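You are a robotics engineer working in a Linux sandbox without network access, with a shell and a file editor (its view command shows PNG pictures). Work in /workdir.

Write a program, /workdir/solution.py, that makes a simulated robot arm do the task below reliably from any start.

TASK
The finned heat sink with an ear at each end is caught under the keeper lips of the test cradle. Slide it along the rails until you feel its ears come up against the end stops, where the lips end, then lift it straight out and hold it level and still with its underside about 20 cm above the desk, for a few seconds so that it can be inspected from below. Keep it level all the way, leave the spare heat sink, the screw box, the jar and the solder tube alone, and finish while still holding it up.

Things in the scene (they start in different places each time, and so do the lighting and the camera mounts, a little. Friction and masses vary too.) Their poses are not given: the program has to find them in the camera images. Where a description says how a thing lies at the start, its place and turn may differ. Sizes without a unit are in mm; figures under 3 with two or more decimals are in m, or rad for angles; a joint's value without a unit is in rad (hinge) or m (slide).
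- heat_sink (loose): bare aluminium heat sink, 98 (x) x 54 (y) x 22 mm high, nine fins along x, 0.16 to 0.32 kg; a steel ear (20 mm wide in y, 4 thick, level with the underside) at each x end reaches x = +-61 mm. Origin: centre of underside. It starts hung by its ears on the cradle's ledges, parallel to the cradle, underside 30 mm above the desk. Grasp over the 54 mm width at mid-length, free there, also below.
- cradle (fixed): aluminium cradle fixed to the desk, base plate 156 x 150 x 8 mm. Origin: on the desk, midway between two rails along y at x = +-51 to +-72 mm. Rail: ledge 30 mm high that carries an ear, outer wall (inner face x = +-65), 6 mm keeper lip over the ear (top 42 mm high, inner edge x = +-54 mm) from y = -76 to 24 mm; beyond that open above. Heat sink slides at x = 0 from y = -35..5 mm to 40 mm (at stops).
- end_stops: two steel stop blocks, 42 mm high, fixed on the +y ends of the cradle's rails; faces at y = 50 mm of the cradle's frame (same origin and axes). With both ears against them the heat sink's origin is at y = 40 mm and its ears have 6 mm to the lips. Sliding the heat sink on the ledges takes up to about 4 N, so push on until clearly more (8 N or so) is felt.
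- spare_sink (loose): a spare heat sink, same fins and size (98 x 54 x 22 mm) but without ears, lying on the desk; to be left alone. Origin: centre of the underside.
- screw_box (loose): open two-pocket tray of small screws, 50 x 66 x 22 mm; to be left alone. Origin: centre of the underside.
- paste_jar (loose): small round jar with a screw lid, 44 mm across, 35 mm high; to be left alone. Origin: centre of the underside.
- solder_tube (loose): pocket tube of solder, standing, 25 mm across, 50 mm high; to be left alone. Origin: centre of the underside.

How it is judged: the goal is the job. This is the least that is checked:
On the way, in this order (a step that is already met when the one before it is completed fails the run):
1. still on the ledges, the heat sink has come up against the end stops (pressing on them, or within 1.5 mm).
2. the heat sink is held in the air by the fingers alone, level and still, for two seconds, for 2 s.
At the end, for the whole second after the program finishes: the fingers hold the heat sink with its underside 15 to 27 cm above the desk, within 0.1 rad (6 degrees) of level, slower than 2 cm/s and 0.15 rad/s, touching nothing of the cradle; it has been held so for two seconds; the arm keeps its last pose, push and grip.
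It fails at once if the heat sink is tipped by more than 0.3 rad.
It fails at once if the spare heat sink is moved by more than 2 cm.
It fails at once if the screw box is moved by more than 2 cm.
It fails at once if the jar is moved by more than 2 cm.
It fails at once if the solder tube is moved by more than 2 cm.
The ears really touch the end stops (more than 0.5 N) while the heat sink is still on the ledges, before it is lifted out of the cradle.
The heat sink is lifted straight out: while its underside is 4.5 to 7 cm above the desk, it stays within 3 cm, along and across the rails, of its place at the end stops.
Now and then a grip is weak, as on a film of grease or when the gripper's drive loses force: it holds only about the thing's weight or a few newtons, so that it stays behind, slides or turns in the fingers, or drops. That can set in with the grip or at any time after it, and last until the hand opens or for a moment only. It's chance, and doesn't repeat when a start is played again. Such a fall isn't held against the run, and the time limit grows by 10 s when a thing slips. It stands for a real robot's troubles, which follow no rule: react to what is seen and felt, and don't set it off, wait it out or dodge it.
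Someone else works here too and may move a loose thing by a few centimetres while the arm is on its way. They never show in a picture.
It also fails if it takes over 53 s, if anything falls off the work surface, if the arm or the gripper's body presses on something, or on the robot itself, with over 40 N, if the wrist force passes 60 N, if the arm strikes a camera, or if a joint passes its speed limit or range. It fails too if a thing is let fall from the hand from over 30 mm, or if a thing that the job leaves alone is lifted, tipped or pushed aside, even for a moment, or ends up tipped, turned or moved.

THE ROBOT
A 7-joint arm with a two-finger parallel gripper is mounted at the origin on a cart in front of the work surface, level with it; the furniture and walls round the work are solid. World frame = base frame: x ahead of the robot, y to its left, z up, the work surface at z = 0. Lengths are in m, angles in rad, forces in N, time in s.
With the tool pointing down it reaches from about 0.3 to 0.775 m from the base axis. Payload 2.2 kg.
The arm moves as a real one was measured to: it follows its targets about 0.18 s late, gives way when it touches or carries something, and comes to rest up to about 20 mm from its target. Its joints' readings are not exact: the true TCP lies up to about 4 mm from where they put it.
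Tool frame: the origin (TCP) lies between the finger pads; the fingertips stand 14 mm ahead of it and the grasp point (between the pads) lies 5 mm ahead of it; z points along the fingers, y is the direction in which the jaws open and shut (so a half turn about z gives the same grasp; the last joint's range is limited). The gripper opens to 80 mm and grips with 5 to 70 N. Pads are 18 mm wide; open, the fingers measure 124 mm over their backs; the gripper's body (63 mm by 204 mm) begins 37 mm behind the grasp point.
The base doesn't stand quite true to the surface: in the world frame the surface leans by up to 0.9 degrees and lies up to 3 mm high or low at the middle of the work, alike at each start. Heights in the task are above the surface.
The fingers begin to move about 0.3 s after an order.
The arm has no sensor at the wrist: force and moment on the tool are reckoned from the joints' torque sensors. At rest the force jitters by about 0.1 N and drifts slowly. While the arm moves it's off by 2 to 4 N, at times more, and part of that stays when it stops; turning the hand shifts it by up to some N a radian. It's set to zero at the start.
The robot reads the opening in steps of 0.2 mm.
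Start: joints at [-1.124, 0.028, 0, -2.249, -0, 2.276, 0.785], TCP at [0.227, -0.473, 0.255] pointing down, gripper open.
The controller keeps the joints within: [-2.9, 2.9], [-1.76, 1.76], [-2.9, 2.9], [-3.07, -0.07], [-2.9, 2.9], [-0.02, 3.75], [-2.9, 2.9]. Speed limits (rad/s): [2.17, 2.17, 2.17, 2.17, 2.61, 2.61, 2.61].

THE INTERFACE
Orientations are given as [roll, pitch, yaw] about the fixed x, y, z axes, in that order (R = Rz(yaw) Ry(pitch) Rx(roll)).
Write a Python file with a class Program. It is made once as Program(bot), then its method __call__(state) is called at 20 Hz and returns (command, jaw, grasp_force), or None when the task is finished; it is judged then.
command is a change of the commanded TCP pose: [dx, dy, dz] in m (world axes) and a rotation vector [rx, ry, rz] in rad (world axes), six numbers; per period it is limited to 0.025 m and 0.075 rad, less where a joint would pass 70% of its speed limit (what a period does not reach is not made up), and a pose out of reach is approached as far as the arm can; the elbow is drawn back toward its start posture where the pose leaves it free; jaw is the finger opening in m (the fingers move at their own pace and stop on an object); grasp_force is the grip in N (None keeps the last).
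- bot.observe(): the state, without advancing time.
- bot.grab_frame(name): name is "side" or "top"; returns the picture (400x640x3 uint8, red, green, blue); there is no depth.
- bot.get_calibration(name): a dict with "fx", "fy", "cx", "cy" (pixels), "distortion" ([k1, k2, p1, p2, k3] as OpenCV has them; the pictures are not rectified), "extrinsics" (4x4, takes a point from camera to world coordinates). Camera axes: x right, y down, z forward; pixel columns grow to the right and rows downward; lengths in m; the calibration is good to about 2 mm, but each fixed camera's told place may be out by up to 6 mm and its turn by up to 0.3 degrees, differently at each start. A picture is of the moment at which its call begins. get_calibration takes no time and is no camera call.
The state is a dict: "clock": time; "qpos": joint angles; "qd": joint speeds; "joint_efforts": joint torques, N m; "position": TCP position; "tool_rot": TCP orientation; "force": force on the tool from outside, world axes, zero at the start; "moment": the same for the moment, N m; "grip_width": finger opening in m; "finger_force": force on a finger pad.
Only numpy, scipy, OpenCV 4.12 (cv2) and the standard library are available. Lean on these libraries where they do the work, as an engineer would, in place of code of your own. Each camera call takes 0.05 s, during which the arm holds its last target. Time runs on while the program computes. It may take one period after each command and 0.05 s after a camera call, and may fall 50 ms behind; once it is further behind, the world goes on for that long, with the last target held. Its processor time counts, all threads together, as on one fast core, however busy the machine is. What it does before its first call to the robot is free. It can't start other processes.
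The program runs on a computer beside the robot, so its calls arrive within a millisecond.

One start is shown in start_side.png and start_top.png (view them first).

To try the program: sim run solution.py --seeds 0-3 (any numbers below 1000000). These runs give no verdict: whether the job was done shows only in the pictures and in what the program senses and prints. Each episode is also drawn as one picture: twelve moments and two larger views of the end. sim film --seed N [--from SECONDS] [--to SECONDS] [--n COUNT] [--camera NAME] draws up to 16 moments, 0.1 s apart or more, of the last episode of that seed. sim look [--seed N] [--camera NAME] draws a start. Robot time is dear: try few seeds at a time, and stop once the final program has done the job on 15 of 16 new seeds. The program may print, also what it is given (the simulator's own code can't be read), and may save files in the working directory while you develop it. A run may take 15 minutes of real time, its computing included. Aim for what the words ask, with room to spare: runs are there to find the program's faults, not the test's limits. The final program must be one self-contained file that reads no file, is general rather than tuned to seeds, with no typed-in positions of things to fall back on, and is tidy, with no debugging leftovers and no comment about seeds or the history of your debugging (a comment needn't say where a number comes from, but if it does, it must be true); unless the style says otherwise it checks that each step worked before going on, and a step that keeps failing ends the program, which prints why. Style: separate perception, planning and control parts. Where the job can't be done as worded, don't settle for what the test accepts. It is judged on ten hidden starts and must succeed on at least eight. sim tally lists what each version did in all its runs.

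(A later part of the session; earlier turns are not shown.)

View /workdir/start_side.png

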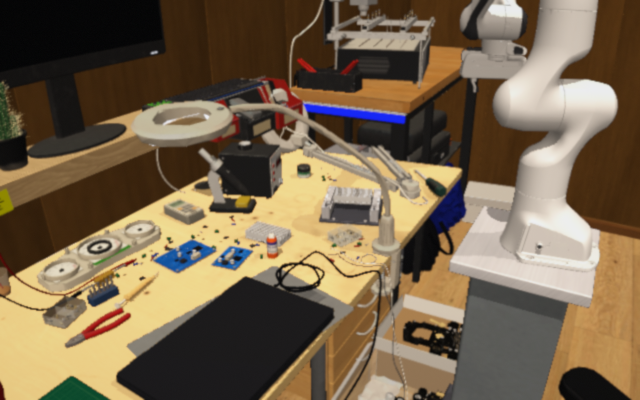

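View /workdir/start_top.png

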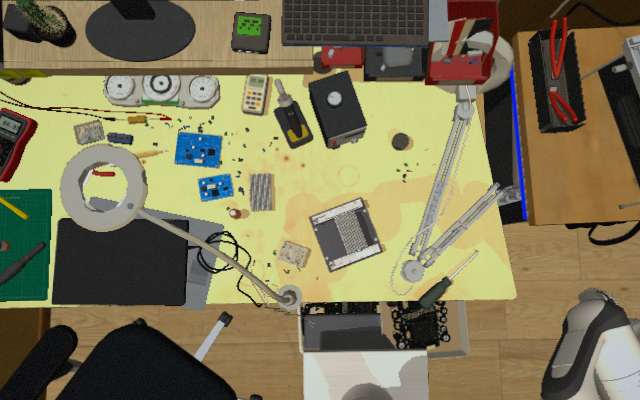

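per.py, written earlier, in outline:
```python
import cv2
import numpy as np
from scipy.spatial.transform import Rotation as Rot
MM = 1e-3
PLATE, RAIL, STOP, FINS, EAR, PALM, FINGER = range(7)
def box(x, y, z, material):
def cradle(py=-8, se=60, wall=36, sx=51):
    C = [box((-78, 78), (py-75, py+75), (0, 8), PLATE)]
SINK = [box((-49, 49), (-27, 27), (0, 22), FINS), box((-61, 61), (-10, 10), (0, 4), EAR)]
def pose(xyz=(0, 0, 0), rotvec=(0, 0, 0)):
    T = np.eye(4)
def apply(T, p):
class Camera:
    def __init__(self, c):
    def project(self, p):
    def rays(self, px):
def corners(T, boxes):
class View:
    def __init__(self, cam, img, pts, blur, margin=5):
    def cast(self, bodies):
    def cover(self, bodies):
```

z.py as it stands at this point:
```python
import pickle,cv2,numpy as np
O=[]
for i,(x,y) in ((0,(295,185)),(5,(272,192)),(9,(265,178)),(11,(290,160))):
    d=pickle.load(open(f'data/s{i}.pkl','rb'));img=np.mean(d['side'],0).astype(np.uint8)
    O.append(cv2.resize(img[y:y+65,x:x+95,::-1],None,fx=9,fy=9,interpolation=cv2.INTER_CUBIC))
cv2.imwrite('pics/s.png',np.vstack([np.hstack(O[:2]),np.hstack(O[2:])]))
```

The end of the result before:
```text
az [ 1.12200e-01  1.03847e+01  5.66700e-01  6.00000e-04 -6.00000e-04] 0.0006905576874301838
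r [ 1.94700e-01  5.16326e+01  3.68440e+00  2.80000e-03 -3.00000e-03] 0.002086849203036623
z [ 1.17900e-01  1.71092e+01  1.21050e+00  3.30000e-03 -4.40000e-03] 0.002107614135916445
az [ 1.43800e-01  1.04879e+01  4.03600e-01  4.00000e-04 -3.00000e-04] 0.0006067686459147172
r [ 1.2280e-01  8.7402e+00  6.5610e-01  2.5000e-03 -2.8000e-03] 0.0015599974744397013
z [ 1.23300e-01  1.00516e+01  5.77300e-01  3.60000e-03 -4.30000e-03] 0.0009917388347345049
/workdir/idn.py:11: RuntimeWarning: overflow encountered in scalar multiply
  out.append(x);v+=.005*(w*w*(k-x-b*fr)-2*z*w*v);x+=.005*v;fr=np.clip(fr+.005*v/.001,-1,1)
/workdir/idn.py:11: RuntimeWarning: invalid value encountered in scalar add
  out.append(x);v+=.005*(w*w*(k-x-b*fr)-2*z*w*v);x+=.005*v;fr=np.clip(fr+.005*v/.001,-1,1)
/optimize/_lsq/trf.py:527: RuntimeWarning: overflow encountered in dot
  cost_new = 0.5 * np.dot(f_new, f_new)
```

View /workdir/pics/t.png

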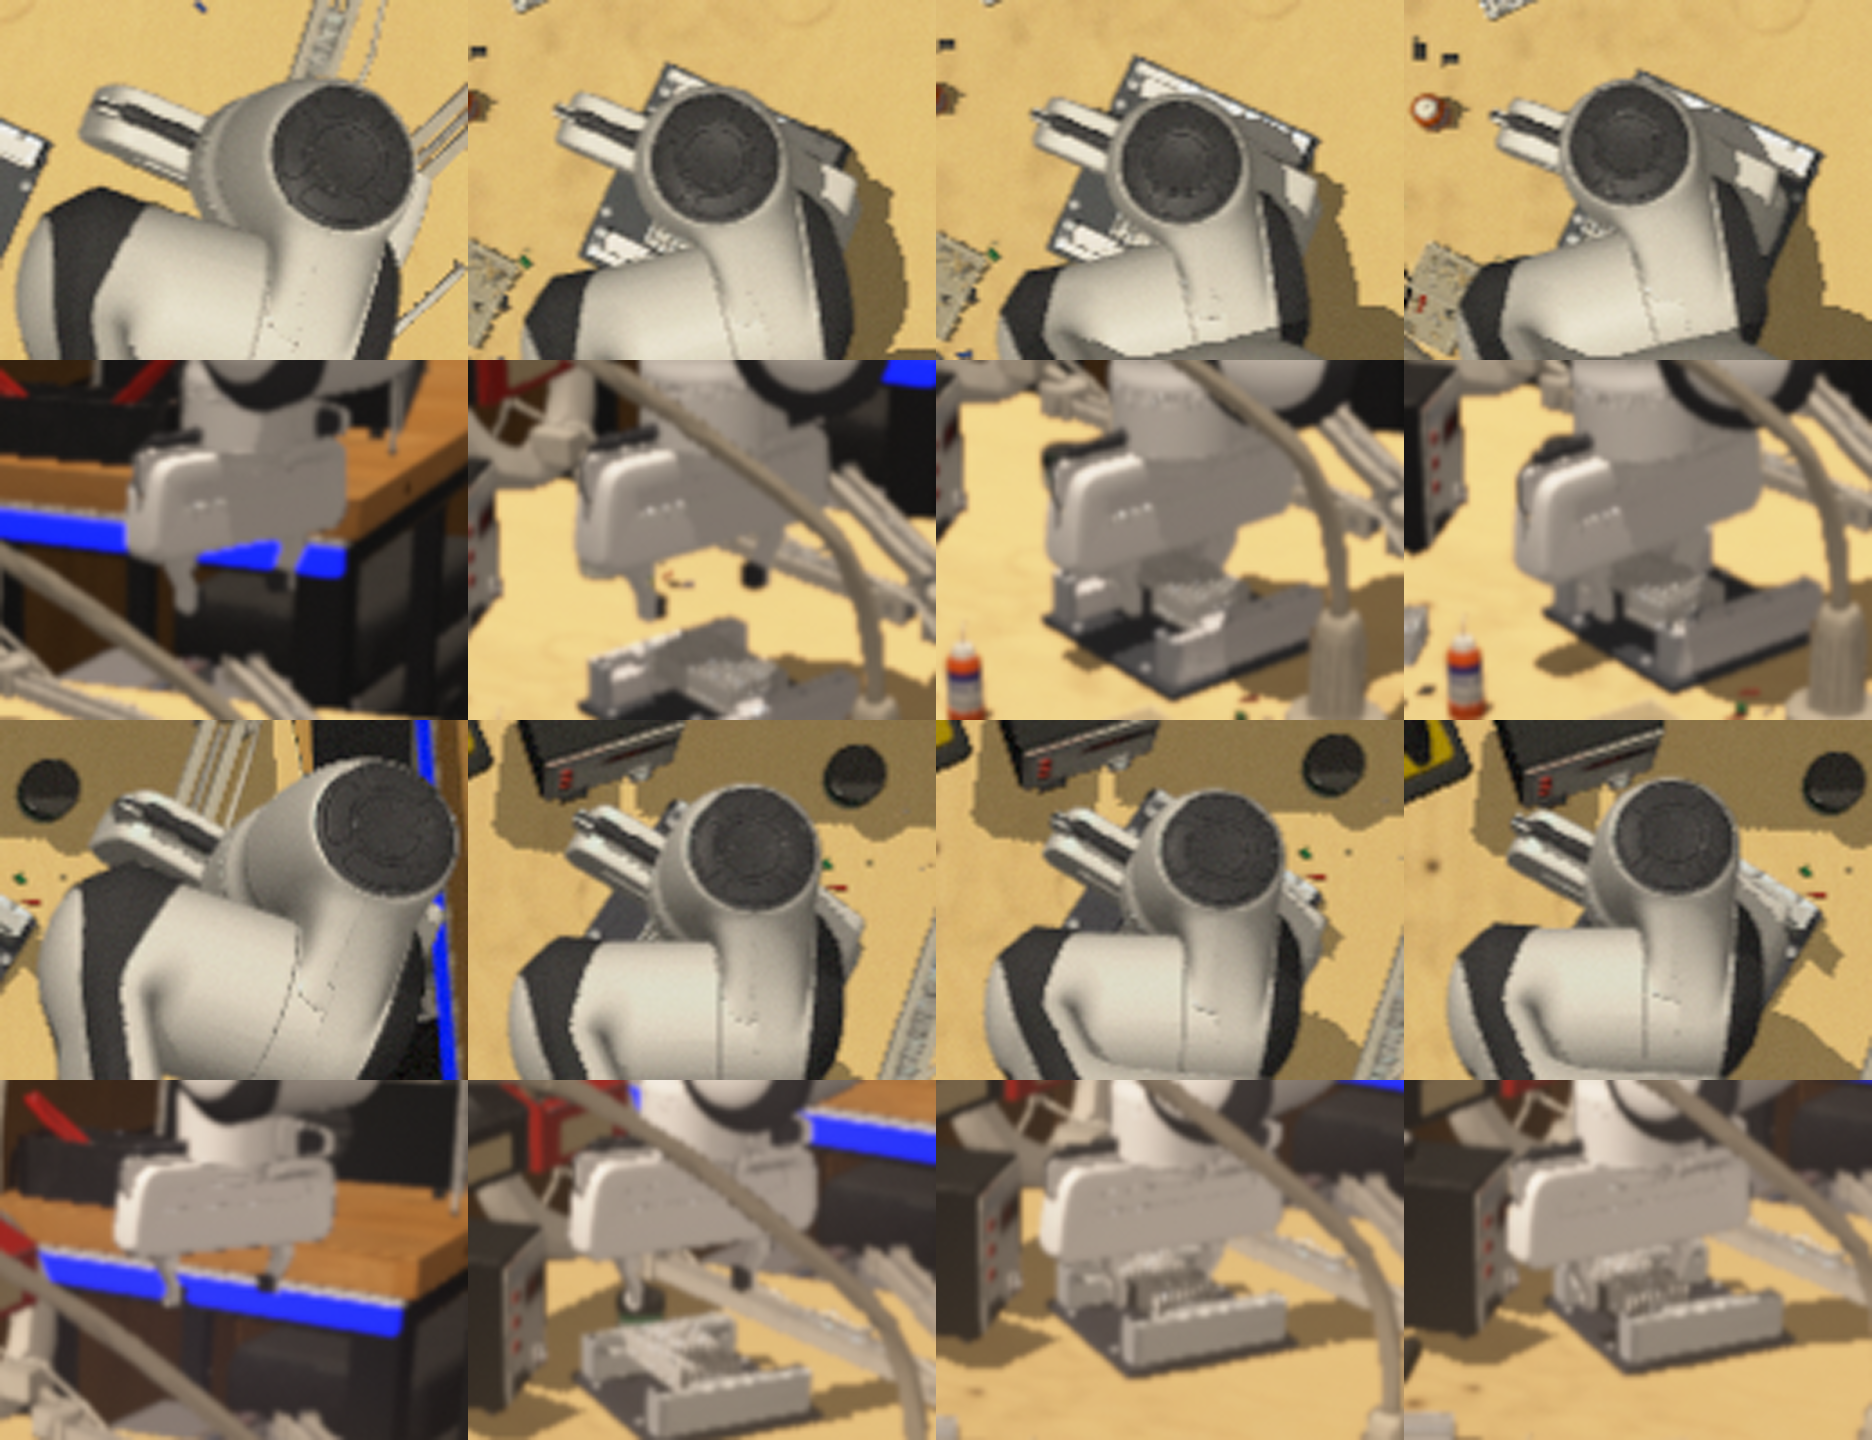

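```bash
cd /workdir; cat > idn2.py <<'E'
import pickle,numpy as np,cv2,sys
from per import *
from scipy.optimize import least_squares
np.set_printoptions(precision=1,suppress=True,linewidth=200)
DH=[(0,.333,0),(0,0,-1),(0,.316,1),(.0825,0,1),(-.0825,.384,-1),(0,0,1),(.088,0,1)]
def fk(q):
    T=np.eye(4);A=[];O=[]
    for (a,d,al),t in zip(DH,q):
        T=T@pose((a,0,0),(al*np.pi/2,0,0))@pose((0,0,d),(0,0,t));A.append(T[:3,2]);O.append(T[:3,3])
    p=apply(T,(0,0,.2104));A=np.array(A)
    return p,np.vstack([np.cross(A,p-np.array(O)).T,A.T])
if __name__=='__main__':
  for f in('0.40871','0.38603'):
    log,fr,cal,est=pickle.load(open(f'log/{f}.pkl','rb'))
    print(fk(log[50]['qpos'])[0]*1e3,log[50]['position']*1e3)
    for k in range(30,255,6):
        l=log[k];J=fk(l['qpos'])[1]
        e=np.r_[log[k-4]['cmd']-l['position'],l['rerr']+log[k-4]['trim'][3:]]
        print(l['clock'].__round__(2),l['tag'],np.linalg.solve(J[:,[0,1,3,4,5,6]],e)*1e3,(log[k+1]['qpos']-log[k-1]['qpos'])*1e4)
    c=Camera(cal['top'])
    for F in fr[2:]:
        st=F[1];R=Rot.from_euler('xyz',st['tool_rot']).as_matrix();T=pose(st['position']);T[:3,:3]=R
        a=np.linspace(0,2*np.pi,64,endpoint=False);g=F[2].mean(2).astype(np.float32)
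        def sc(x,y,r):
            o=[]
            for rr in(r-.002,r+.002):
                o.append(cv2.remap(g,c.project(apply(T,np.c_[x+rr*np.cos(a),y+rr*np.sin(a),0*a-.29]))[None].astype(np.float32),None,cv2.INTER_LINEAR))
            return -(np.log(o[1]+10)-np.log(o[0]+10)).clip(-.5,.5).mean()
        b=min((sc(x,y,r),x,y,r) for x in np.arange(-.018,.018,.001) for y in np.arange(-.018,.018,.001) for r in(.034,.035,.036,.037,.038,.039))
        print(F[0],round(b[0],2),R@np.r_[b[1:3],0]*1e3,b[3],(st['position']-c.T[:3,3])*1e3)
E
python3 idn2.py
```

```text
[449.8 -97.4 191.2] [449.8 -97.4 196. ]
2.03 way [ 18.2 -13.4 -15.4  12.9  12.  -17.4] [480.7   8.3 311.5 -53.4   0.7 114.5 236.8]
2.33 way [ 7.  31.2 26.8 -9.5  2.4  6.2] [298.1 122.   85.   31.2  -0.   94.9 105.8]
2.63 w [ -0.3  26.   29.4 -24.   -3.4  27.4] [ 83.8  67.7 -33.   52.9 -13.1   2.1   9.3]
2.93 w [  1.4  24.1  28.6 -24.1  -5.1  33.5] [ 103.3   39.7 -114.    47.4  -45.2    0.    44.8]
3.23 w [  2.1  22.1  27.7 -23.8  -7.7  34. ] [ 104.8   29.1 -100.1   27.9  -24.4   -0.    38. ]
3.53 w [  1.9  19.5  26.7 -23.4 -10.1  33.2] [ 92.5   6.6 -91.4   6.4 -11.2   0.   15.4]
3.93 hover [  2.4  18.5  26.  -23.1 -11.7  32.8] [ 79.3   6.2 -57.9   0.   -7.2   0.   32.3]
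4.23 hover [ 13.3  15.4   5.  -22.1  11.7  40.2] [288.  117.8   2.8 -24.3 -48.3 131.9 339.7]
4.53 hover [ 21.2  16.2  -4.9 -19.8  22.   46.4] [ 443.   284.2  155.8 -105.  -205.1  377.4  757.2]
4.83 hover [ 10.6  26.4  14.1 -22.1  13.1  41.8] [ 456.7  324.5    4.6    0.3 -240.1  299.5  667.9]
5.13 hover [ -5.   25.4  31.6 -33.2  -1.5  37.5] [184.5 130.4 -82.   91.1  -8.2  36.3 111.3]
5.43 w [ -1.8  11.4  21.8 -14.   -7.2  12.6] [ 20.9  -0.  -98.   31.    0.   -0.   -0. ]
5.73 w [  2.4  -4.3  13.4  11.7 -15.2 -22.4] [ 50.3   0.  -61.1   2.8  -0.    0.  -25.8]
6.03 w [  3.4 -19.    5.9  28.1 -23.2 -36.2] [  48.5  -17.6  -47.9   -0.    81.6   -0.  -107.8]
6.33 w [  3.8 -25.9  -1.2  29.7 -31.6 -35.9] [ 56.4 -28.3 -50.7   0.   61.8  -8.3 -64.2]
6.63 w [  3.3 -29.8  -8.5  29.7 -30.4 -35.2] [ 59.7 -18.8 -53.4   0.   39.5 -34.7 -31.6]
7.03 down [  2.9 -32.6 -14.7  29.8 -26.5 -35.1] [ 46.1  -3.4 -45.8 -15.6  21.9   0.  -16.9]
7.33 down [  1.9 -16.6 -11.5  26.2  -5.8 -32.5] [ 62.4   0.3 -62.4 -44.6  -0.    0.1   0. ]
7.63 down [ -0.9  22.5   3.8  11.1  21.5 -21.6] [ 73.2 223.2 -80.7  -4.4   0.  259.1  -0. ]
7.93 down [-1.6 29.6 25.4 -6.9  7.9 -8.5] [ 76.7 275.1 -87.2  18.3   0.  254.1  -0. ]
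8.23 down [ -1.6  20.   28.3 -14.5  -1.1  -2.2] [ 62.  107.3 -57.9  90.5  -0.   21.5  -0. ]
8.53 w [ -1.   11.2  21.4 -10.   -7.   -5. ] [ 36.3  -0.1 -31.4  25.5  -0.    0.1  -0. ]
8.83 w [  0.    1.9  16.7  -2.2 -14.9 -10.1] [ 20.6   0.  -19.2   1.2  -0.    0.    0. ]
9.13 w [  1.4  -7.5  12.6   7.5 -22.7 -16.6] [ 12.1  -0.1 -11.3   0.   -0.    0.    0. ]
9.53 close [  3.  -16.9   8.3  18.9 -30.6 -24.4] [ 7.3  0.  -7.3  0.  -0.   0.1  0. ]
9.83 close [  3.6 -17.    8.3  23.8 -30.4 -28.1] [ 15.3   0.  -13.3  -0.    3.    0.    0. ]
10.13 close [  4.1 -17.    8.1  26.5 -30.3 -31.8] [ 14.9  -0.1 -12.1   0.   10.5   0.   -4.2]
10.43 close [  4.  -17.    8.1  26.7 -30.2 -32.2] [ 13.2  -0.2 -10.7  -0.   13.1  -0.   -9.3]
10.73 close [  3.9 -17.    8.1  26.7 -30.1 -32.3] [12.  -0.2 -9.7 -0.  11.9  0.  -8.5]
11.13 slide [  3.8 -17.    8.   27.1 -30.  -32.9] [12.4  0.1 -8.1  1.1  5.8 -0.  -0. ]
11.43 slide [  5.7 -11.3  18.8  24.9 -36.2 -24.5] [48.5  0.  -3.5 11.8 19.2 -0.2 -0. ]
11.73 slide [  4.7  -5.2  24.1  21.9 -37.8 -15.8] [ 37.    0.   -6.   29.1  13.8 -29.3  -0. ]
12.03 slide [  8.9  -1.7  28.4  22.7 -36.3  -8.6] [ 34.8  16.5  -5.7  34.   12.2 -17.7  -0. ]
12.33 slide [  8.6  -1.3  29.   20.  -36.6   0.1] [ 38.6  19.9  -3.4  41.   14.1 -21.5  -0. ]
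12.63 slide [  8.   -0.7  29.7  16.8 -36.6   9. ] [ 36.4  19.5  -2.6  40.   12.8 -21.1   0. ]
12.93 slide [ 14.4   2.9  35.   21.5 -33.4  14.1] [ 21.5   6.  -17.1  15.9   0.  -28.8  -0.1]
13.23 slide [ 23.8   7.1  42.2  29.2 -29.7  17.9] [ 23.3   7.7 -18.7  19.8   0.  -35.7  -0.1]
13.53 slide [ 33.   11.   49.   37.1 -25.4  21.5] [ 22.8   8.1 -18.3  20.2   0.  -36.5   0. ]
w -0.49 [1.3 0.5 0. ] 0.034 [   45.2  -212.7 -1162.4]
w -0.5 [ 3.6 -1.6  0. ] 0.034 [   49.4   -11.6 -1252.1]
w -0.5 [ 3.6 -1.6  0. ] 0.034 [   46.7   -12.4 -1316.1]
close -0.5 [ 3.6 -1.6  0. ] 0.034 [   46.8   -12.9 -1316.2]
press -0.49 [ 3.3 -2.4 -0. ] 0.034 [   56.4    13.1 -1315.1]
[ 571.9 -217.3  190.7] [ 571.9 -217.3  195.5]
2.08 way [ 12.9  49.7  58.8 -23.2 -12.8   2.9] [ 442.5  425.8  136.5  434.9 -177.    -0.   237.5]
2.38 way [  7.2  40.   61.9 -22.9 -37.3  12.8] [275.3 336.8   0.1 362.9 -80.   -0.6  63.2]
2.67 w [  1.1  18.3  43.1 -24.6 -42.3  24.9] [ 90.7  73.9 -63.5 102.7  -0.  -28.4  -0. ]
2.98 w [  4.   17.6  40.4 -19.5 -40.7  25.3] [  88.9    9.7 -100.    68.6    0.   -76.7    0. ]
3.27 w [  4.2  18.2  39.2 -12.3 -39.3  25.4] [ 84.2  16.9 -80.4  37.7  -0.1 -30.6   0. ]
3.58 w [  3.8  15.8  37.1   0.  -39.   22. ] [ 62.2   6.2 -64.2  11.1  -0.   -6.5   2.5]
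3.98 hover [  3.7  13.9  34.7  12.2 -38.   16.1] [ 50.2   2.  -37.2  -0.   48.1  -0.    1.2]
4.28 hover [ 9.8  0.6 -2.7 12.  -1.8 23.7] [ 220.6   29.5   -0.2 -101.1   17.6   43.4  227.2]
4.58 hover [ 13.   -8.1 -25.6   9.6  21.9  27.2] [ 441.7   61.8    9.9 -332.9   -0.   421.4  478.7]
4.88 hover [  6.4  -2.5 -12.5 -12.7  17.   32.4] [ 390.3  123.3   -0.  -157.1  -16.1  292.9  413.2]
5.17 hover [ -4.4  -0.9  -2.9 -27.2  10.4  33. ] [132.1  49.3 -55.1  -3.2 -18.1  61.3  90.3]
5.47 w [ -2.1  -5.8   0.1 -23.8   2.9  19.6] [ -0.    0.  -73.2  -0.   -1.    9.6  -0. ]
5.78 w [  0.8 -12.3   3.5 -15.9  -6.1  -2.2] [ 26.6  -9.4 -34.4   0.   -0.    0.    0.1]
6.08 w [ -0.8 -12.5   7.1  -5.6 -14.9 -18.5] [ 23.3 -24.6 -23.8   0.6  -0.   -0.  -51.1]
6.38 w [  0.  -11.4  10.1   7.5 -23.6 -25.2] [ 14.5  -4.5 -20.7   3.2   0.   -0.  -39.8]
6.67 w [  1.1 -11.9  12.4  22.3 -32.2 -31.7] [ 17.5   0.  -17.3   1.8  19.2   0.  -22. ]
7.08 down [  1.1 -11.9  14.6  25.  -40.  -32.5] [ 16.4   0.  -15.6   0.5  39.  -11.9 -22. ]
7.38 down [  0.8   3.4  18.3  23.7 -30.5 -31.6] [ 27.3  17.5 -26.1  -0.   24.2  -0.2 -11. ]
7.67 down [ -0.1  26.   26.1  19.6   1.9 -29.4] [ 28.1 181.5 -30.8   0.3   7.4 146.4  -4.3]
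7.97 down [  0.3  26.7  34.4  18.7  -0.9 -28.7] [ 24.4 228.4 -29.7  68.6   4.3 181.4  -6.1]
8.28 down [  1.   15.3  28.4  18.9  -4.3 -28.5] [ 20.9  74.6 -20.7  53.2   9.9  40.2  -6.2]
8.57 w [  0.8   7.4  19.7  19.1  -4.8 -28.6] [ 16.5   0.  -13.5  16.2  12.2   0.   -6.4]
8.88 w [  0.6  -2.1  11.7  19.5  -6.5 -28.8] [ 12.    0.  -11.5  -0.   10.9  -0.   -7.6]
9.18 w [  0.7 -11.5   3.9  20.   -8.2 -28.9] [10.3 -3.5 -9.9  0.  10.4 -0.  -7.3]
9.57 close [  0.6 -16.7  -3.7  20.5  -9.9 -29.3] [ 5.5 -5.6 -4.9 -0.   5.8 -0.  -3.7]
9.88 close [  0.6 -16.4  -3.7  20.5  -9.9 -29.2] [ 8.3  0.  -7.7 -0.   8.8 -0.  -6. ]
10.18 close [  0.3 -16.4  -3.7  20.5  -9.9 -29.5] [ 7.2 -0.2 -6.7  0.   7.5 -0.  -5. ]
10.47 close [  0.3 -16.4  -3.7  20.4  -9.9 -29.4] [ 6.6 -0.2 -6.1 -0.1  7.  -0.  -4.7]
10.78 close [  0.3 -16.5  -3.8  20.4  -9.9 -29.5] [ 5.9 -0.1 -5.4 -0.   6.2 -0.  -4.2]
11.18 slide [  0.2 -16.4  -3.8  20.7  -9.8 -29.8] [ 8.3 -0.2 -6.2  0.   0.7  0.   0. ]
11.47 slide [  4.  -10.5   7.9  20.6 -15.6 -22.1] [35.9  0.1 -2.1  0.5 11.5  0.  -0. ]
11.78 slide [  4.1  -4.3  17.5  19.5 -21.4 -14.5] [26.7  0.  -4.4 15.8  6.6  0.  -0. ]
12.07 slide [  6.7   1.1  24.9  19.5 -27.3  -7.3] [23.5 11.8 -8.4 17.5  6.  -0.   0. ]
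12.38 slide [  7.8   2.3  29.   17.4 -33.3   1.1] [33.4 21.3 -0.7 34.8 10.2  0.  -0. ]
12.68 slide [  6.7   2.5  31.3  14.3 -38.9   9.8] [ 32.5  19.1  -5.   36.    7.  -14.6   0. ]
12.97 slide [ 13.7   7.   37.7  19.4 -35.2  14.7] [ 18.8   6.1 -15.8  18.5   0.  -32.3  -0. ]
13.28 slide [ 21.6  11.4  44.3  25.2 -30.9  19.1] [ 20.1   7.3 -16.9  21.3   0.  -36.5  -0. ]
13.57 slide [ 29.3  15.7  50.7  31.1 -26.1  23.5] [ 19.8   7.9 -16.7  21.9   0.  -37.1  -0. ]
w -0.25 [-8.3 -1.9  0. ] 0.034 [  188.2  -320.2 -1155.8]
w -0.39 [-9.1 -1.4 -0.1] 0.034 [  189.2  -119.8 -1245.9]
w -0.4 [-9.7 -2.2 -0. ] 0.034 [  191.3  -118.6 -1309.1]
close -0.41 [-8.8 -2.7 -0. ] 0.034 [  192.2  -118.5 -1307.3]
press -0.36 [-9.6 -2.5  0.2] 0.034 [  203.9   -95.4 -1306. ]
```

```bash
cd /workdir; cat > solution.py <<'E'
"""Slide a heat sink to its cradle's end stops, lift it out and hold it up level.

Perception  fits box models of the cradle and the heat sink to the camera pictures.
Planning    turns the poses found into tool poses and paths.
Control     makes the arm follow them, and runs and checks the steps of the job.

Poses are 4x4 matrices; lengths are in m unless written with MM.
"""
from collections import deque

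import cv2
import numpy as np
from scipy.spatial.transform import Rotation

cv2.setNumThreads(1)

# ====================================================================== geometry

MM = 1e-3
DT = 0.05
UP = np.array([0.0, 0.0, 1.0])
PLATE, RAIL, STOP, FINS, EAR, PALM, FINGER = MATERIALS = range(7)

LEDGE_Z = 30 * MM       # underside of the heat sink on the ledges
STOP_Y = 40 * MM        # its origin with the ears at the stops
SINK_WIDTH = 54 * MM
SINK_HEIGHT = 22 * MM
PLATE_Y = -10 * MM      # middle of the base plate, measured in pictures
CAP_HEIGHT = 285 * MM   # dark round cap on the wrist: height over the TCP and radius,
CAP_RADIUS = 34 * MM    # both measured in pictures


def pose(xyz=(0, 0, 0), rotvec=(0, 0, 0)):
    T = np.eye(4)
    T[:3, :3] = cv2.Rodrigues(np.array(rotvec, float))[0]
    T[:3, 3] = xyz
    return T


def apply(T, points):
    return np.asarray(points) @ T[:3, :3].T + T[:3, 3]


def turn_between(A, B):
    """Rotation vector (world axes) that takes the orientation of A to that of B."""
    return Rotation.from_matrix(B[:3, :3] @ A[:3, :3].T).as_rotvec()


def moved(T, shift=(0, 0, 0), turn=(0, 0, 0)):
    """T shifted, and turned about its own origin, in world axes."""
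    out = pose(T[:3, 3] + shift, turn)
    out[:3, :3] = out[:3, :3] @ T[:3, :3]
    return out


def tilt(T):
    return np.arccos(np.clip(T[2, 2], -1, 1))


def box(x, y, z, material):
    """A box from its extents in mm."""
    low, high = np.sort(np.array([x, y, z], np.float32) * MM).T
    return low, high, material


def corners(T, boxes):
    low, high = np.min([b[0] for b in boxes], 0), np.max([b[1] for b in boxes], 0)
    return apply(T, np.reshape(np.meshgrid(*zip(low, high)), (3, -1)).T)


CRADLE = [box((-78, 78), (-85, 65), (0, 8), PLATE)] + [
    part for s in (-1, 1) for part in (
        box((51 * s, 72 * s), (-76, 50), (8, 30), RAIL),
        box((65 * s, 72 * s), (-76, 50), (30, 42), RAIL),
        box((54 * s, 72 * s), (-76, 24), (36, 42), RAIL),
        box((51 * s, 72 * s), (50, 58), (8, 42), STOP))]
SINK = [box((-49, 49), (-27, 27), (0, 22), FINS), box((-61, 61), (-10, 10), (0, 4), EAR)]
HAND = [box((-21, 21), (-100, 100), (-95, -32), PALM),
        box((-9, 9), (27, 44), (-32, 14), FINGER), box((-9, 9), (-44, -27), (-32, 14), FINGER)]


class StepFailed(Exception):
    """A step did not work; it may be tried again."""


class GiveUp(Exception):
    """The job cannot be carried on."""


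# ==================================================================== perception

class Camera:
    def __init__(self, bot, name, blur):
        c = bot.get_calibration(name)
        self.bot, self.name, self.blur = bot, name, blur
        self.K = np.array([[c["fx"], 0, c["cx"]], [0, c["fy"], c["cy"]], [0, 0, 1.0]])
        self.distortion = np.asarray(c["distortion"], float)
        self.T = np.array(c["extrinsics"], float)

    def picture(self):
        return self.bot.grab_frame(self.name).astype(np.float32)

    def project(self, points):
        local = apply(np.linalg.inv(self.T), np.reshape(points, (-1, 3)))
        pixels = cv2.projectPoints(local, np.zeros(3), np.zeros(3), self.K, self.distortion)[0]
        return pixels.reshape(*np.shape(points)[:-1], 2)

    def rays(self, pixels):
        flat = cv2.undistortPoints(pixels.reshape(-1, 1, 2), self.K, self.distortion)[:, 0]
        return (self.T[:3, :3] @ np.vstack([flat.T, np.ones(len(flat))])).astype(np.float32)

    def plan_view(self, picture, T, xs, ys):
        """The picture resampled on the xy plane of T; rows run along x, columns along y."""
        X, Y = np.meshgrid(xs, ys, indexing="ij")
        pixels = self.project(apply(T, np.dstack([X, Y, 0 * X]))).astype(np.float32)
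        return cv2.remap(picture, pixels, None, cv2.INTER_LINEAR, borderMode=cv2.BORDER_REPLICATE)


class View:
    """A patch of a picture, explained as flat-coloured box faces before a backdrop.

    Bodies are (pose, boxes) pairs. Face colours are solved for, so lighting need not be known.
    The backdrop is an earlier picture if one is given, else one more flat colour.
    """
    NOISE = 20.0

    def __init__(self, camera, picture, points, fixed=(), backdrop=None):
        pixels = camera.project(points)
        u0, v0 = np.maximum(pixels.min(0) - 6, 0).astype(int)
        u1, v1 = np.minimum(pixels.max(0) + 7, picture.shape[1::-1]).astype(int)
        if u1 - u0 < 12 or v1 - v0 < 12:
            raise GiveUp(f"the work is outside the {camera.name} camera's view")
        self.window, self.shape = np.s_[v0:v1, u0:u1], (v1 - v0, u1 - u0)
        self.pixels = picture[self.window].reshape(-1, 3)
        self.backdrop = None if backdrop is None else backdrop[self.window].reshape(-1, 3)
        self.mask = np.ones(len(self.pixels), np.float32)
        self.eye, self.blur = camera.T[:3, 3], camera.blur
        subpixels = np.meshgrid(np.arange(u0 - 0.25, u1 - 0.5, 0.5), np.arange(v0 - 0.25, v1 - 0.5, 0.5))
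        self.rays = camera.rays(np.dstack(subpixels))
        self.depth = np.full(self.rays.shape[1], np.inf, np.float32)
        self.label = np.zeros(self.rays.shape[1], np.uint8)
        self.depth, self.label = self.cast(fixed)

    def cast(self, bodies):
        """Depth and face label per ray; label 0 is the backdrop."""
        depth, label = self.depth.copy(), self.label.copy()
        for T, boxes in bodies:
            eye = apply(np.linalg.inv(T), self.eye).astype(np.float32)
            slowness = 1 / (T[:3, :3].T.astype(np.float32) @ self.rays + 1e-9)
            for low, high, material in boxes:
                a, b = (low - eye)[:, None] * slowness, (high - eye)[:, None] * slowness
                near = np.minimum(a, b)
                entry = near.max(0)
                hit = np.flatnonzero((entry < np.maximum(a, b).min(0)) & (entry < depth))
                depth[hit] = entry[hit]
                label[hit] = 1 + 3 * material + near[:, hit].argmax(0)
        return depth, label

    def cover(self, bodies):
        """Share of each pixel (rows) that each label (columns) covers."""
        label = self.cast(bodies)[1].reshape(2 * self.shape[0], -1)
        shares = np.zeros((1 + 3 * len(MATERIALS), len(self.pixels)), np.float32)
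        for k in np.flatnonzero(np.bincount(label.ravel())):
            share = cv2.resize((label == k).astype(np.float32), self.shape[::-1], interpolation=cv2.INTER_AREA)
            shares[k] = cv2.GaussianBlur(share, (5, 5), self.blur).ravel()
        return shares.T

    def keep_near(self, shares, reach):
        """Heed only the pixels within `reach` pixels of those that `shares` covers."""
        region = (shares > 0.3).reshape(self.shape).astype(np.uint8)
        self.mask = cv2.dilate(region, np.ones((2 * reach + 1,) * 2)).ravel().astype(np.float32)

    def paint(self, cover, colours):
        painted = cover @ colours
        return painted if self.backdrop is None else painted + cover[:, :1] * self.backdrop

    def explain(self, cover):
        """Robust face colours for a cover: (cost, colours, residuals, pixel weights)."""
        wanted = self.pixels if self.backdrop is None else self.pixels - cover[:, :1] * self.backdrop
        weight = self.mask
        for _ in range(3):
            colours = regress(cover, wanted, weight)
            residual = wanted - cover @ colours
            misfit = np.einsum("ij,ij->i", residual, residual) / (3 * self.NOISE ** 2)
            weight = self.mask / (1 + misfit)
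        return float(np.log1p(misfit) @ self.mask), colours, residual, weight


def regress(A, b, weight):
    weighted = A.T * weight
    return np.linalg.solve(weighted @ A + 1e-2 * np.eye(A.shape[1], dtype=np.float32), weighted @ b)


def misfit(views, bodies):
    return sum(view.explain(view.cover(bodies))[0] for view in views)


def fit(views, scene, start, steps, rounds):
    """Gauss-Newton fit of the parameters of scene(parameters) -> bodies, in units of `steps`."""
    p, steps = np.array(start, float), np.array(steps)
    for _ in range(rounds):
        H, g = np.eye(len(p)), np.zeros(len(p))
        for view in views:
            cover = view.cover(scene(p))
            _, colours, residual, weight = view.explain(cover)
            J = np.hstack([view.paint(view.cover(scene(p + d)) - view.cover(scene(p - d)), colours) / 2
                           for d in np.diag(steps)])
            J -= cover @ regress(cover, J, weight)
            J = J.reshape(-1, len(p), 3)
            H += np.einsum("nic,njc->ij", J * weight[:, None, None], J, optimize=True)
            g += np.einsum("nic,nc->i", J, residual * weight[:, None])
        change = np.clip(1.3 * np.linalg.solve(H, g), -3, 3)
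        p += change * steps
        if np.abs(change).max() < 0.1:
            break
    return p


def turned_grid(radius, cell, angle):
    """Own x and y of a thing turned by `angle`, on a square plan-view grid around it."""
    ticks = np.arange(-radius, radius + 1) * cell
    X, Y = np.meshgrid(ticks, ticks, indexing="ij")
    return np.cos(angle) * X + np.sin(angle) * Y, np.cos(angle) * Y - np.sin(angle) * X


def best_match(plan, xs, ys, template, radius, method):
    """Search a plan view for template(x, y) at all turns: (score, x, y, turn)."""
    found = []
    for angle in np.radians(np.arange(-90, 90, 5)):
        scores = cv2.matchTemplate(plan, template(*turned_grid(radius, xs[1] - xs[0], angle)), method)
        _, score, _, (column, row) = cv2.minMaxLoc(scores)
        found.append((score, xs[row + radius], ys[column + radius], angle))
    return max(found)


class Perception:
    """Finds things in the top camera's idea of the world; the side camera is aligned to that."""

    def __init__(self, bot):
        self.top, self.side = Camera(bot, "top", 0.5), Camera(bot, "side", 0.75)
        self.cameras = self.top, self.side
        self.cradle = None
        self.empty = {}      # per camera: the scene without the heat sink, the arm out of the way
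        self.side_y = None   # where along the rails the side camera last saw the heat sink

    def on_ledges(self, y, cradle=None):
        return (self.cradle if cradle is None else cradle) @ pose((0, y, LEDGE_Z))

    def survey(self):
        """Find the cradle, and return the pose of the heat sink in it."""
        top, side = self.top.picture(), self.side.picture()
        x, y, yaw = self._spot_cradle(top)
        plate = pose((x, y, 0), (0, 0, yaw))

        def scene(p):
            cradle = pose((p[0], p[1], 0), (0, 0, p[2])) @ pose((0, -PLATE_Y, 0))
            return [(cradle, CRADLE), (self.on_ledges(p[3], cradle), SINK)]

        outline = corners(plate, [box((-84, 84), (-84, 84), (0, 52), PLATE)])
        view = View(self.top, top, outline)
        view.keep_near(1 - view.cover(scene((x, y, yaw, 0)))[:, 0], 4)
        sink_y = min(np.arange(-56, 41, 8) * MM, key=lambda s: misfit([view], scene((x, y, yaw, s))))
        steps = MM, MM, 0.015, 2 * MM
        p = fit([view], scene, (x, y, yaw, sink_y), steps, 6)
        reverse = fit([view], scene, (p[0], p[1], p[2] + np.pi, 2 * PLATE_Y - p[3]), steps, 3)

        # The plate looks alike after a half turn; the rails, lips and stops tell the two apart.
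        options = []
        for bodies in scene(p), scene(reverse):
            shift, cost = self._align_side(side, outline, bodies, scene(p))
            options.append((misfit([view], bodies) + cost, bodies, shift))
        self.costs = [o[0] for o in options]
        _, bodies, shift = min(options, key=lambda option: option[0])
        (self.cradle, _), (sink, _) = bodies
        self.side.T = moved(self.side.T, -shift)
        for camera, picture in zip(self.cameras, (top, side)):
            self.empty[camera] = self._without_sink(camera, picture, sink)
        self.side_y = self._along_rails(side)
        return sink

    def _spot_cradle(self, picture):
        """Rough place and turn of the dark, colourless plate with its two bright rails."""
        xs, ys = np.arange(0.2, 0.88, 4 * MM), np.arange(-0.5, 0.5, 4 * MM)
        log = np.log(self.top.plan_view(picture, pose((0, 0, 25 * MM)), xs, ys) + 10)
        plan = np.dstack([log.mean(2), 2 * (log[..., 1] - log[..., 2])])

        def template(x, y):
            t = np.zeros(x.shape + (2,), np.float32)
            plate = (abs(x) < 78 * MM) & (abs(y) < 75 * MM)
            t[plate] = -1, -0.7
            t[plate & (abs(x) > 51 * MM) & (abs(x) < 72 * MM), 0] = 0
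            t[(abs(x) < 49 * MM) & (abs(y) < 27 * MM), 0] = -0.4
            return t

        score, *place = best_match(plan, xs, ys, template, 29, cv2.TM_CCOEFF_NORMED)
        self.score = score
        if score < 0.45:
            raise StepFailed("the cradle is not to be seen")
        return place

    def _align_side(self, picture, outline, bodies, masking_bodies):
        """Shift, across its line of sight, at which the side camera sees `bodies`; and the misfit."""
        axes = self.side.T[:3, :2]

        def scene(p, these=bodies):
            return [(moved(T, axes @ p), boxes) for T, boxes in these]

        view = View(self.side, picture, np.vstack([outline + axes @ (d, d) for d in (-0.015, 0.015)]))
        view.keep_near(1 - view.cover(masking_bodies)[:, 0], 8)
        p = fit([view], scene, (0, 0), (3 * MM, 3 * MM), 6)
        view.keep_near(1 - view.cover(scene(p, masking_bodies))[:, 0], 3)
        p = fit([view], scene, p, (MM, MM), 3)
        return axes @ p, misfit([view], scene(p))

    def _without_sink(self, camera, picture, sink):
        view = View(camera, picture, corners(self.cradle, CRADLE + SINK), [(self.cradle, CRADLE)])
        cover = view.cover([(sink, SINK)])
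        view.keep_near(1 - cover[:, 0], 3)
        colours = view.explain(cover)[1]
        view.keep_near(sink_share(cover), 1)
        patch = np.where(view.mask[:, None] > 0, view.cover([]) @ colours, view.pixels)
        empty = picture.copy()
        empty[view.window] = patch.reshape(*view.shape, 3)
        return empty

    def _along_rails(self, picture):
        """Where along the rails the side camera sees the heat sink."""
        ys = np.arange(-64, 45, 4) * MM
        reach = np.vstack([corners(self.on_ledges(y), SINK) for y in ys[[0, -1]]])
        view = View(self.side, picture, reach, [(self.cradle, CRADLE)])
        covers = [view.cover([(self.on_ledges(y), SINK)]) for y in ys]
        view.keep_near(np.max([sink_share(cover) for cover in covers], 0), 1)
        costs = np.array([view.explain(cover)[0] for cover in covers])
        self.curve = costs
        best = ys[costs.argmin()]
        return fit([view], lambda p: [(self.on_ledges(p[0]), SINK)], [best], [2 * MM], 2)[0]

    def sink_shift(self):
        """How far the heat sink has moved along the rails since it was last found."""
        return self._along_rails(self.side.picture()) - self.side_y

    def tool_offset(self, tool):
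        """Where the top camera sees the tool, less where the arm reports it."""
        cap = tool @ pose((0, 0, -CAP_HEIGHT))
        ticks = np.arange(-62, 63) * MM
        plan = np.log(self.top.plan_view(self.top.picture().mean(2), cap, ticks, ticks) + 10)
        rim = (np.hypot(*turned_grid(40, MM, 0)) - CAP_RADIUS) / (2 * MM)
        template = (rim * np.exp(-rim ** 2 / 2) - 0.05 * (rim < 0)).astype(np.float32)
        scores = cv2.matchTemplate(plan, template, cv2.TM_CCOEFF_NORMED)
        fine = cv2.resize(scores, None, fx=5, fy=5, interpolation=cv2.INTER_CUBIC)
        _, score, _, (column, row) = cv2.minMaxLoc(fine)
        self.score = score
        if score < 0.3:
            raise StepFailed("the wrist is not to be seen from above")
        return cap[:3, :2] @ (ticks[40] + (np.array([row, column]) - 2) * MM / 5)


def sink_share(cover):
    return cover[:, 1 + 3 * FINS:4 + 3 * EAR].sum(1)


# ====================================================================== planning

GRASP_HEIGHT = 16 * MM   # TCP over the heat sink's underside: the pads are at mid-height
HOVER = 60 * MM          # TCP over the grasp pose before it goes down
SHOW_Z = 0.20            # underside of the heat sink at the end


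def grasp_pose(sink):
    """Tool pose across the heat sink's width, in the half turn that keeps the last joint mid-range."""
    options = [sink @ pose((0, 0, GRASP_HEIGHT), axis) for axis in ((np.pi, 0, 0), (0, np.pi, 0))]
    return max(options, key=lambda T: T[:2, 0] @ T[:2, 3])


def path(start, goal, speed, via=None):
    """One pose per period along a smooth line, or a curve bent toward the point `via`."""
    a, c = start[:3, 3], goal[:3, 3]
    b = (a + c) / 2 if via is None else via
    turn = turn_between(start, goal)
    points = np.linspace(0, 1, 50)[:, None]
    points = (1 - points) ** 2 * a + 2 * points * (1 - points) * b + points ** 2 * c
    along = np.r_[0, np.cumsum(np.linalg.norm(np.diff(points, axis=0), axis=1) + 1e-9)]
    duration = max(np.pi / 2 * along[-1] / speed, 1.5 * np.linalg.norm(turn), 0.3)
    for t in np.linspace(0, 1, int(duration / DT) + 2)[1:]:
        share = (1 - np.cos(np.pi * t)) / 2
        point = [np.interp(share * along[-1], along, axis) for axis in points.T]
        yield moved(start, point - a, share * turn)


# ======================================================================= control

class Arm:
    """Makes the measured pose follow `reference`, against the arm's sag and joint friction.

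    Gains, and `softness` (give per N or N m beyond the sensing error), are along and about `axes`.
    """
    LAG = 4                                              # periods
    WRENCH_ERROR = np.array([3, 3, 3, 1, 1, 0.12])
    TRIM_LIMIT = np.array([0.03] * 3 + [0.12] * 3)
    OPEN, GRIP = 0.08, 60.0

    def __init__(self, state):
        self.read(state)
        self.reference = self.commanded = self.tool
        self.past = deque([self.tool] * (self.LAG + 1), self.LAG + 1)
        self.trim = np.zeros(6)
        self.jaw = self.OPEN
        self.tare()
        self.set_mode()

    def read(self, state):
        self.tool = pose(state["position"], Rotation.from_euler("xyz", state["tool_rot"]).as_rotvec())
        self.raw_wrench = np.r_[state["force"], state["moment"]]
        self.clock, self.width, self.pad_force = state["clock"], state["grip_width"], state["finger_force"]

    def tare(self):
        self.zero = self.raw_wrench

    @property
    def wrench(self):
        """Force and moment on the tool since the last tare, in `axes`."""
        return self.axes.T @ (self.raw_wrench - self.zero)

    def set_mode(self, gain=3.5, softness=0.0, axes=np.eye(3)):
        self.gain, self.softness = np.asarray(gain), np.asarray(softness)
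        self.axes = np.kron(np.eye(2), axes)

    def stop(self):
        """Take the present position as the reference."""
        self.reference = moved(self.reference, self.tool[:3, 3] - self.reference[:3, 3])
        self.past.extend([self.reference] * len(self.past))

    def command(self):
        self.past.append(self.reference)
        due = self.past[0]
        error = self.axes.T @ np.r_[due[:3, 3] - self.tool[:3, 3], turn_between(self.tool, due)]
        error += self.softness * (self.wrench - np.clip(self.wrench, -self.WRENCH_ERROR, self.WRENCH_ERROR))
        rate = self.axes @ (self.gain * error)
        self.trim = np.clip(self.trim + DT * rate, -self.TRIM_LIMIT, self.TRIM_LIMIT)
        target = moved(self.reference, *np.split(self.trim + 0.08 * rate, 2))
        change = np.r_[target[:3, 3] - self.commanded[:3, 3], turn_between(self.commanded, target)]
        change /= max(1, np.linalg.norm(change[:3]) / 0.024, np.linalg.norm(change[3:]) / 0.07)
        self.commanded = moved(self.commanded, *np.split(change, 2))
        return change, self.jaw, self.GRIP


class Job:
    """The steps of the job, as generators that yield once per control period."""
    ATTEMPTS = 4
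    STOP_FORCE = 10.0

    def __init__(self, eyes, arm):
        self.eyes, self.arm = eyes, arm
        self.home = arm.tool
        self.offset = np.zeros(3)   # the cameras' world less the arm's

    def say(self, text):
        print(f"{self.arm.clock:5.1f} s  {text}")

    def run(self):
        sink = self.eyes.survey()
        yield
        try:
            yield from self.approach(sink)
            yield from self.grasp(sink)
            yield from self.slide()
            yield from self.lift()
            yield from self.show()
        except StepFailed as reason:
            self.say(reason)

    # ---- motions

    def wait(self, seconds, check=lambda: None):
        for _ in range(round(seconds / DT)):
            yield
            check()

    def move(self, goal, speed, check=lambda: None, via=None):
        for self.arm.reference in path(self.arm.reference, goal, speed, via):
            yield
            check()

    def settle(self, tolerance, seconds, check=lambda: None):
        arm = self.arm
        yield from self.wait(0.25, check)
        for _ in range(round(seconds / DT)):
            if (np.linalg.norm(arm.reference[:3, 3] - arm.tool[:3, 3]) < tolerance
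                    and np.linalg.norm(turn_between(arm.tool, arm.reference)) < 10 * tolerance):
                return
            yield
            check()

    def expect_free(self, limit, reason):
        def check():
            if np.linalg.norm(self.arm.wrench[:3]) > limit:
                raise StepFailed(reason)
        return check

    def tool_in_cradle(self):
        return apply(np.linalg.inv(self.eyes.cradle), self.arm.tool[:3, 3] + self.offset)

    # ---- steps

    def approach(self, sink):
        arm = self.arm
        hover = moved(grasp_pose(sink), HOVER * UP - self.offset)
        arm.tare()
        free = self.expect_free(22, "the arm met something on its way")
        arm.set_mode(gain=1.0)
        yield from self.move(hover, 0.42, free, via=np.r_[hover[:2, 3], self.home[2, 3]])
        arm.set_mode()
        yield from self.settle(3 * MM, 1.0, free)
        arm.set_mode(gain=0)
        self.offset = self.eyes.tool_offset(arm.tool)
        self.say(f"offset {self.offset*1e3} score {self.eyes.score}")
        self.say(f"shift {self.eyes.sink_shift()*1e3}")
        yield

    def grasp(self, sink):
        arm = self.arm
        goal = moved(grasp_pose(sink), -self.offset)
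        arm.tare()
        arm.set_mode()
        free = self.expect_free(9, "the fingers met something on the way down")
        yield from self.move(moved(goal, 0.6 * HOVER * UP), 0.07, free)
        yield from self.move(goal, 0.045, free)
        yield from self.settle(1.2 * MM, 0.8, free)
        arm.set_mode(gain=0)
        yield from self.wait(0.2)
        arm.tare()
        arm.jaw = 0.0
        yield from self.wait(0.9)
        self.say(f"grip {arm.width} {arm.pad_force} at {self.tool_in_cradle()*1e3}")

    def slide(self):
        arm, axes = self.arm, self.eyes.cradle[:3, :3]
        arm.stop()
        arm.reference = moved(arm.reference, -0.7 * MM * UP)
        for _ in range(4):
            arm.set_mode(gain=(3.5, 0, 3.5, 3.5, 3.5, 3.5), softness=(0.4 * MM, 0, 0.6 * MM, 0, 0, 0.05), axes=axes)
            while -arm.wrench[1] < self.STOP_FORCE:
                lead = (arm.reference[:3, 3] - arm.tool[:3, 3]) @ axes[:, 1]
                if self.tool_in_cradle()[1] > STOP_Y + 15 * MM or lead > 0.06:
                    raise StepFailed("no end stops were felt")
                arm.reference = moved(arm.reference, 0.016 * DT * axes[:, 1])
                yield
            yield from self.wait(0.5)
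            y, push, lever = self.tool_in_cradle()[1], -arm.wrench[1], arm.wrench[5] / arm.wrench[1]
            self.say(f"resistance of {push:.1f} N at y = {y / MM:.1f} mm, {lever / MM:.0f} mm off centre")
            lead = (arm.reference[:3, 3] - arm.tool[:3, 3]) @ axes[:, 1]
            if y > STOP_Y - 7 * MM:
                yield from self.move(moved(arm.reference, -(lead + MM) * axes[:, 1]), 0.08)
                yield from self.wait(0.2)
                return
            # A corner of the body has met a stop block: back off and step away from that side.
            yield from self.move(moved(arm.reference, -(lead + 9 * MM) * axes[:, 1]), 0.08)
            arm.reference = moved(arm.reference, -np.sign(lever) * 2 * MM * axes[:, 0])
            yield from self.wait(0.5)
        raise StepFailed("the heat sink sticks short of the end stops")

    def lift(self):
        arm = self.arm
        arm.set_mode(softness=(0.4 * MM, 0.4 * MM, 0, 0, 0, 0.05), axes=self.eyes.cradle[:3, :3])
        start = arm.reference
        free = self.expect_free(14, "caught")
        yield from self.move(moved(start, 22 * MM * UP), 0.025, free)
        arm.set_mode()
        yield from self.move(moved(start, 60 * MM * UP), 0.08, free)
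        yield from self.wait(0.3)
        self.eyes.side.picture()
        yield from self.move(moved(start, (SHOW_Z - LEDGE_Z) * UP), 0.12, free)

    def show(self):
        yield from self.settle(2 * MM, 0.6)
        self.arm.set_mode(gain=0)
        for _ in range(3):
            yield from self.wait(0.9)
            self.eyes.side.picture()
            self.eyes.top.picture()


class Program:
    def __init__(self, bot):
        self.arm = Arm(bot.observe())
        self.job = Job(Perception(bot), self.arm)
        self.steps = self.job.run()

    def __call__(self, state):
        self.arm.read(state)
        try:
            next(self.steps)
        except StopIteration:
            return None
        except GiveUp as reason:
            self.job.say(f"giving up: {reason}")
            return None
        return self.arm.command()
E
cat > dbg_tail.py <<'E'

import pickle
class _Bot:
    def __init__(s,b): s.b=b;s.fr=[];s.tag=''
    def observe(s): return s.b.observe()
    def get_calibration(s,n): return s.b.get_calibration(n)
    def grab_frame(s,n):
        st=s.b.observe();f=s.b.grab_frame(n);s.fr.append((n,s.tag,st,f));return f
_P=Program
class Program(_P):
    def __init__(s,bot):
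        s.b=_Bot(bot);s.log=[];super().__init__(s.b)
    def __call__(s,st):
        g=s.steps;t=[]
        while g is not None and hasattr(g,'gi_code'): t.append(g.gi_code.co_name);g=g.gi_yieldfrom
        s.b.tag='/'.join(t[1:])
        try: r=super().__call__(st)
        except Exception:
            import traceback;print(traceback.format_exc());r=None
        s.log.append(dict(st,tag=s.b.tag,ref=s.arm.reference,trim=s.arm.trim,tool=s.arm.tool,w=s.arm.raw_wrench-s.arm.zero))
        if r is None:
            cal={n:s.b.get_calibration(n) for n in('top','side')};k='%.5f'%cal['top']['extrinsics'][0,3];print('log',k)
            pickle.dump(dict(log=s.log,fr=s.b.fr,cal=cal,cradle=s.job.eyes.cradle,offset=s.job.offset),open(f'log/{k}.pkl','wb'))
        return r
E
cat > off.py <<'E'
from solution import *
import pickle,time
np.set_printoptions(precision=1,suppress=True,linewidth=220)
class Bot:
    def __init__(s,cal,**f): s.cal=cal;s.f=f
    def get_calibration(s,n): return s.cal[n]
    def grab_frame(s,n): return s.f[n]
if __name__=='__main__':
  for i in range(12):
    d=pickle.load(open(f'data/s{i}.pkl','rb'));b=Bot({n:d['c'+n] for n in('top','side')},top=d['top'][0],side=d['side'][0])
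    e=Perception(b);T0=e.side.T.copy();t=time.process_time();S=e.survey();C=e.cradle
    print(i,C[:2,3]*1e3,'%.1f'%np.degrees(np.arctan2(C[1,0],C[0,0])),'y %.1f side %.1f'%((np.linalg.inv(C)@S)[1,3]*1e3,e.side_y*1e3),np.array(e.costs),round(e.score,2),(e.side.T-T0)[:3,3]*1e3,'%.2fs'%(time.process_time()-t))
  for f in('0.40871','0.38603'):
    log,fr,cal,est=pickle.load(open(f'log/{f}.pkl','rb'));b=Bot(cal,top=fr[0][2],side=fr[0][3]);e=Perception(b);e.survey();print(e.curve.round())
    for F in fr[2:]:
        b.f=dict(top=F[2],side=F[3]);print(e.tool_offset(Arm(F[1]).tool)*1e3,e.score,e.sink_shift()*1e3)
E
OMP_NUM_THREADS=1 python3 off.py
```

```text
0 [454.5 105.1] -24.3 y -2.8 side -1.7 [2275.8 2694.3] 0.85 [ 5.4 -1.5  9.4] 1.31s
1 [533.3 121.9] 30.9 y -19.5 side -17.4 [2447.2 2665.1] 0.85 [ 1.2  2.4 -3.5] 1.14s
2 [438.9 139.8] -28.2 y -4.2 side -5.6 [3277.6 3681.3] 0.86 [-1.1 -3.4  5.3] 1.36s
3 [538.2   3.1] 5.7 y -16.2 side -16.4 [2023.9 2306.7] 0.84 [-2.   0.4 -3.2] 0.93s
4 [531.9   7.7] -29.1 y -19.3 side -17.3 [1434.3 1755.5] 0.83 [-3.9 -3.7  2.7] 1.07s
5 [477.9 222. ] -33.3 y -35.9 side -33.4 [2732.5 3223.1] 0.73 [-0.5 -0.9  1.3] 1.12s
6 [519.5  70. ] -8.5 y -9.6 side -8.9 [1367.2 1727. ] 0.85 [-1.3 -0.7 -0.1] 0.91s
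7 [547.3 117.5] -18.8 y -1.1 side 1.4 [2143.3 2562.2] 0.85 [-1.3 -1.4  1.3] 0.92s
8 [539.6 115. ] 19.7 y -18.0 side -18.7 [1820.3 2107.7] 0.83 [ 2.1  3.9 -5.2] 1.11s
9 [544.   76.5] 19.0 y 2.8 side 5.3 [2194.  2540.1] 0.84 [ 3.7 -3.4 10.8] 1.20s
10 [535.4  80.9] -24.2 y -30.5 side -28.6 [1568.5 1846.1] 0.82 [-2.  -3.5  4.7] 1.06s
11 [572.2 -20.4] -32.3 y 4.0 side 2.4 [3289.4 3575. ] 0.74 [-15.8  -7.   -5.6] 1.26s
[1033.  976.  925.  903.  932.  965.  987. 1013.  997.  928.  836.  739.  656.  560.  462.  367.  361.  439.  514.  603.  678.  741.  805.  873.  927.  945.  940.  903.]
[ 1.9 -1.1  0. ] 0.5484589338302612 -0.3883402555715657
[ 4.2 -1.9  0. ] 0.5393016338348389 -0.2776737279764363
[ 4.1 -1.6  0. ] 0.5221061706542969 -1.4427134287008712
[ 4.1 -1.6  0. ] 0.5206003785133362 1.4733051545844635
[ 4.  -2.3 -0. ] 0.4966166615486145 25.992853565350952
[893. 941. 963. 976. 982. 980. 969. 944. 917. 874. 831. 803. 774. 731. 675. 601. 518. 498. 581. 648. 685. 705. 711. 737. 786. 850. 906. 930.]
Traceback (most recent call last):
  File "/workdir/off.py", line 16, in <module>
    b.f=dict(top=F[2],side=F[3]);print(e.tool_offset(Arm(F[1]).tool)*1e3,e.score,e.sink_shift()*1e3)
                                       ~~~~~~~~~~~~~^^^^^^^^^^^^^^^^
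  File "/workdir/solution.py", line 354, in tool_offset
    raise StepFailed("the wrist is not to be seen from above")
solution.StepFailed: the wrist is not to be seen from above
```

```bash
cd /workdir; python3 - <<'E'
s=open('solution.py').read()
a=s.index("        rim = (np.hypot");b=s.index("        fine = cv2.resize")
s=s[:a]+'''        slope = np.dstack(np.gradient(plan))
        slope /= np.linalg.norm(slope, axis=2, keepdims=True) + 0.06
        outward = np.dstack(turned_grid(40, MM, 0))
        radius = np.linalg.norm(outward, axis=2, keepdims=True)
        rim = np.exp(-((radius - CAP_RADIUS) / MM) ** 2 / 2)
        template = (rim / rim.sum() * outward / CAP_RADIUS).astype(np.float32)
        scores = cv2.matchTemplate(slope, template, cv2.TM_CCORR)
'''+s[b:]
open('solution.py','w').write(s)
E
sed -i 's/for i in range(12)/for i in range(0)/' off.py
for r in 33 34 35; do echo $r; sed -i "s/^CAP_RADIUS = .. /CAP_RADIUS = $r /" solution.py; OMP_NUM_THREADS=1 python3 off.py | grep -v '^\[ *[0-9]*\. '; done
```

```text
33
[ 2.2 -0.5  0. ] 0.717787504196167 -0.3883402555715657
[ 4.3 -1.7  0. ] 0.717962920665741 -0.2776737279764363
[ 4.4 -1.5  0. ] 0.7159186601638794 -1.4427134287008712
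[ 4.4 -1.5  0. ] 0.7196234464645386 1.4733051545844635
[-8.7  0.   0. ] 0.4094007611274719 -0.001246766418532691
[-8.1 -2.4 -0.1] 0.6803045272827148 -0.11566228347235138
[-8.4 -2.5 -0. ] 0.6857324242591858 -71.92770347805097
[-8.3 -2.3 -0. ] 0.6888589262962341 -70.41730384686748
[-9.  -2.6  0.2] 0.6563472747802734 -71.28335063834598
34
[ 2.1 -1.2  0. ] 0.6893870830535889 -0.3883402555715657
[ 4.1 -1.6  0. ] 0.6749840378761292 -0.2776737279764363
[ 4.2 -1.4  0. ] 0.6842823624610901 -1.4427134287008712
[ 4.2 -1.4  0. ] 0.6791520118713379 1.4733051545844635
[ 3.9 -2.2 -0. ] 0.6681462526321411 25.992853565350952
[-7.2 -2.8  0. ] 0.35057997703552246 -0.001246766418532691
[-8.3 -2.6 -0.1] 0.5085995197296143 -0.11566228347235138
[-8.4 -2.7 -0. ] 0.5433173179626465 -71.92770347805097
[-8.4 -2.7 -0. ] 0.5624179244041443 -70.41730384686748
[-9.2 -3.   0.2] 0.4728906452655792 -71.28335063834598
35
[ 2.4 -2.   0. ] 0.5356442332267761 -0.3883402555715657
[ 3.9 -1.5  0. ] 0.48946091532707214 -1.4427134287008712
[ 4.1 -1.6  0. ] 0.47333741188049316 1.4733051545844635
[ 4.9 -1.8 -0.1] 0.4646584987640381 25.992853565350952
[-6.  -2.8  0. ] 0.3287273943424225 -0.001246766418532691
[-5.4 -4.1 -0. ] 0.3481380343437195 -0.11566228347235138
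[-5.7 -4.2 -0. ] 0.38971182703971863 -71.92770347805097
[-6.7 -4.3 -0. ] 0.384657084941864 -70.41730384686748
[-5.3 -4.8  0.1] 0.33002522587776184 -71.28335063834598
```

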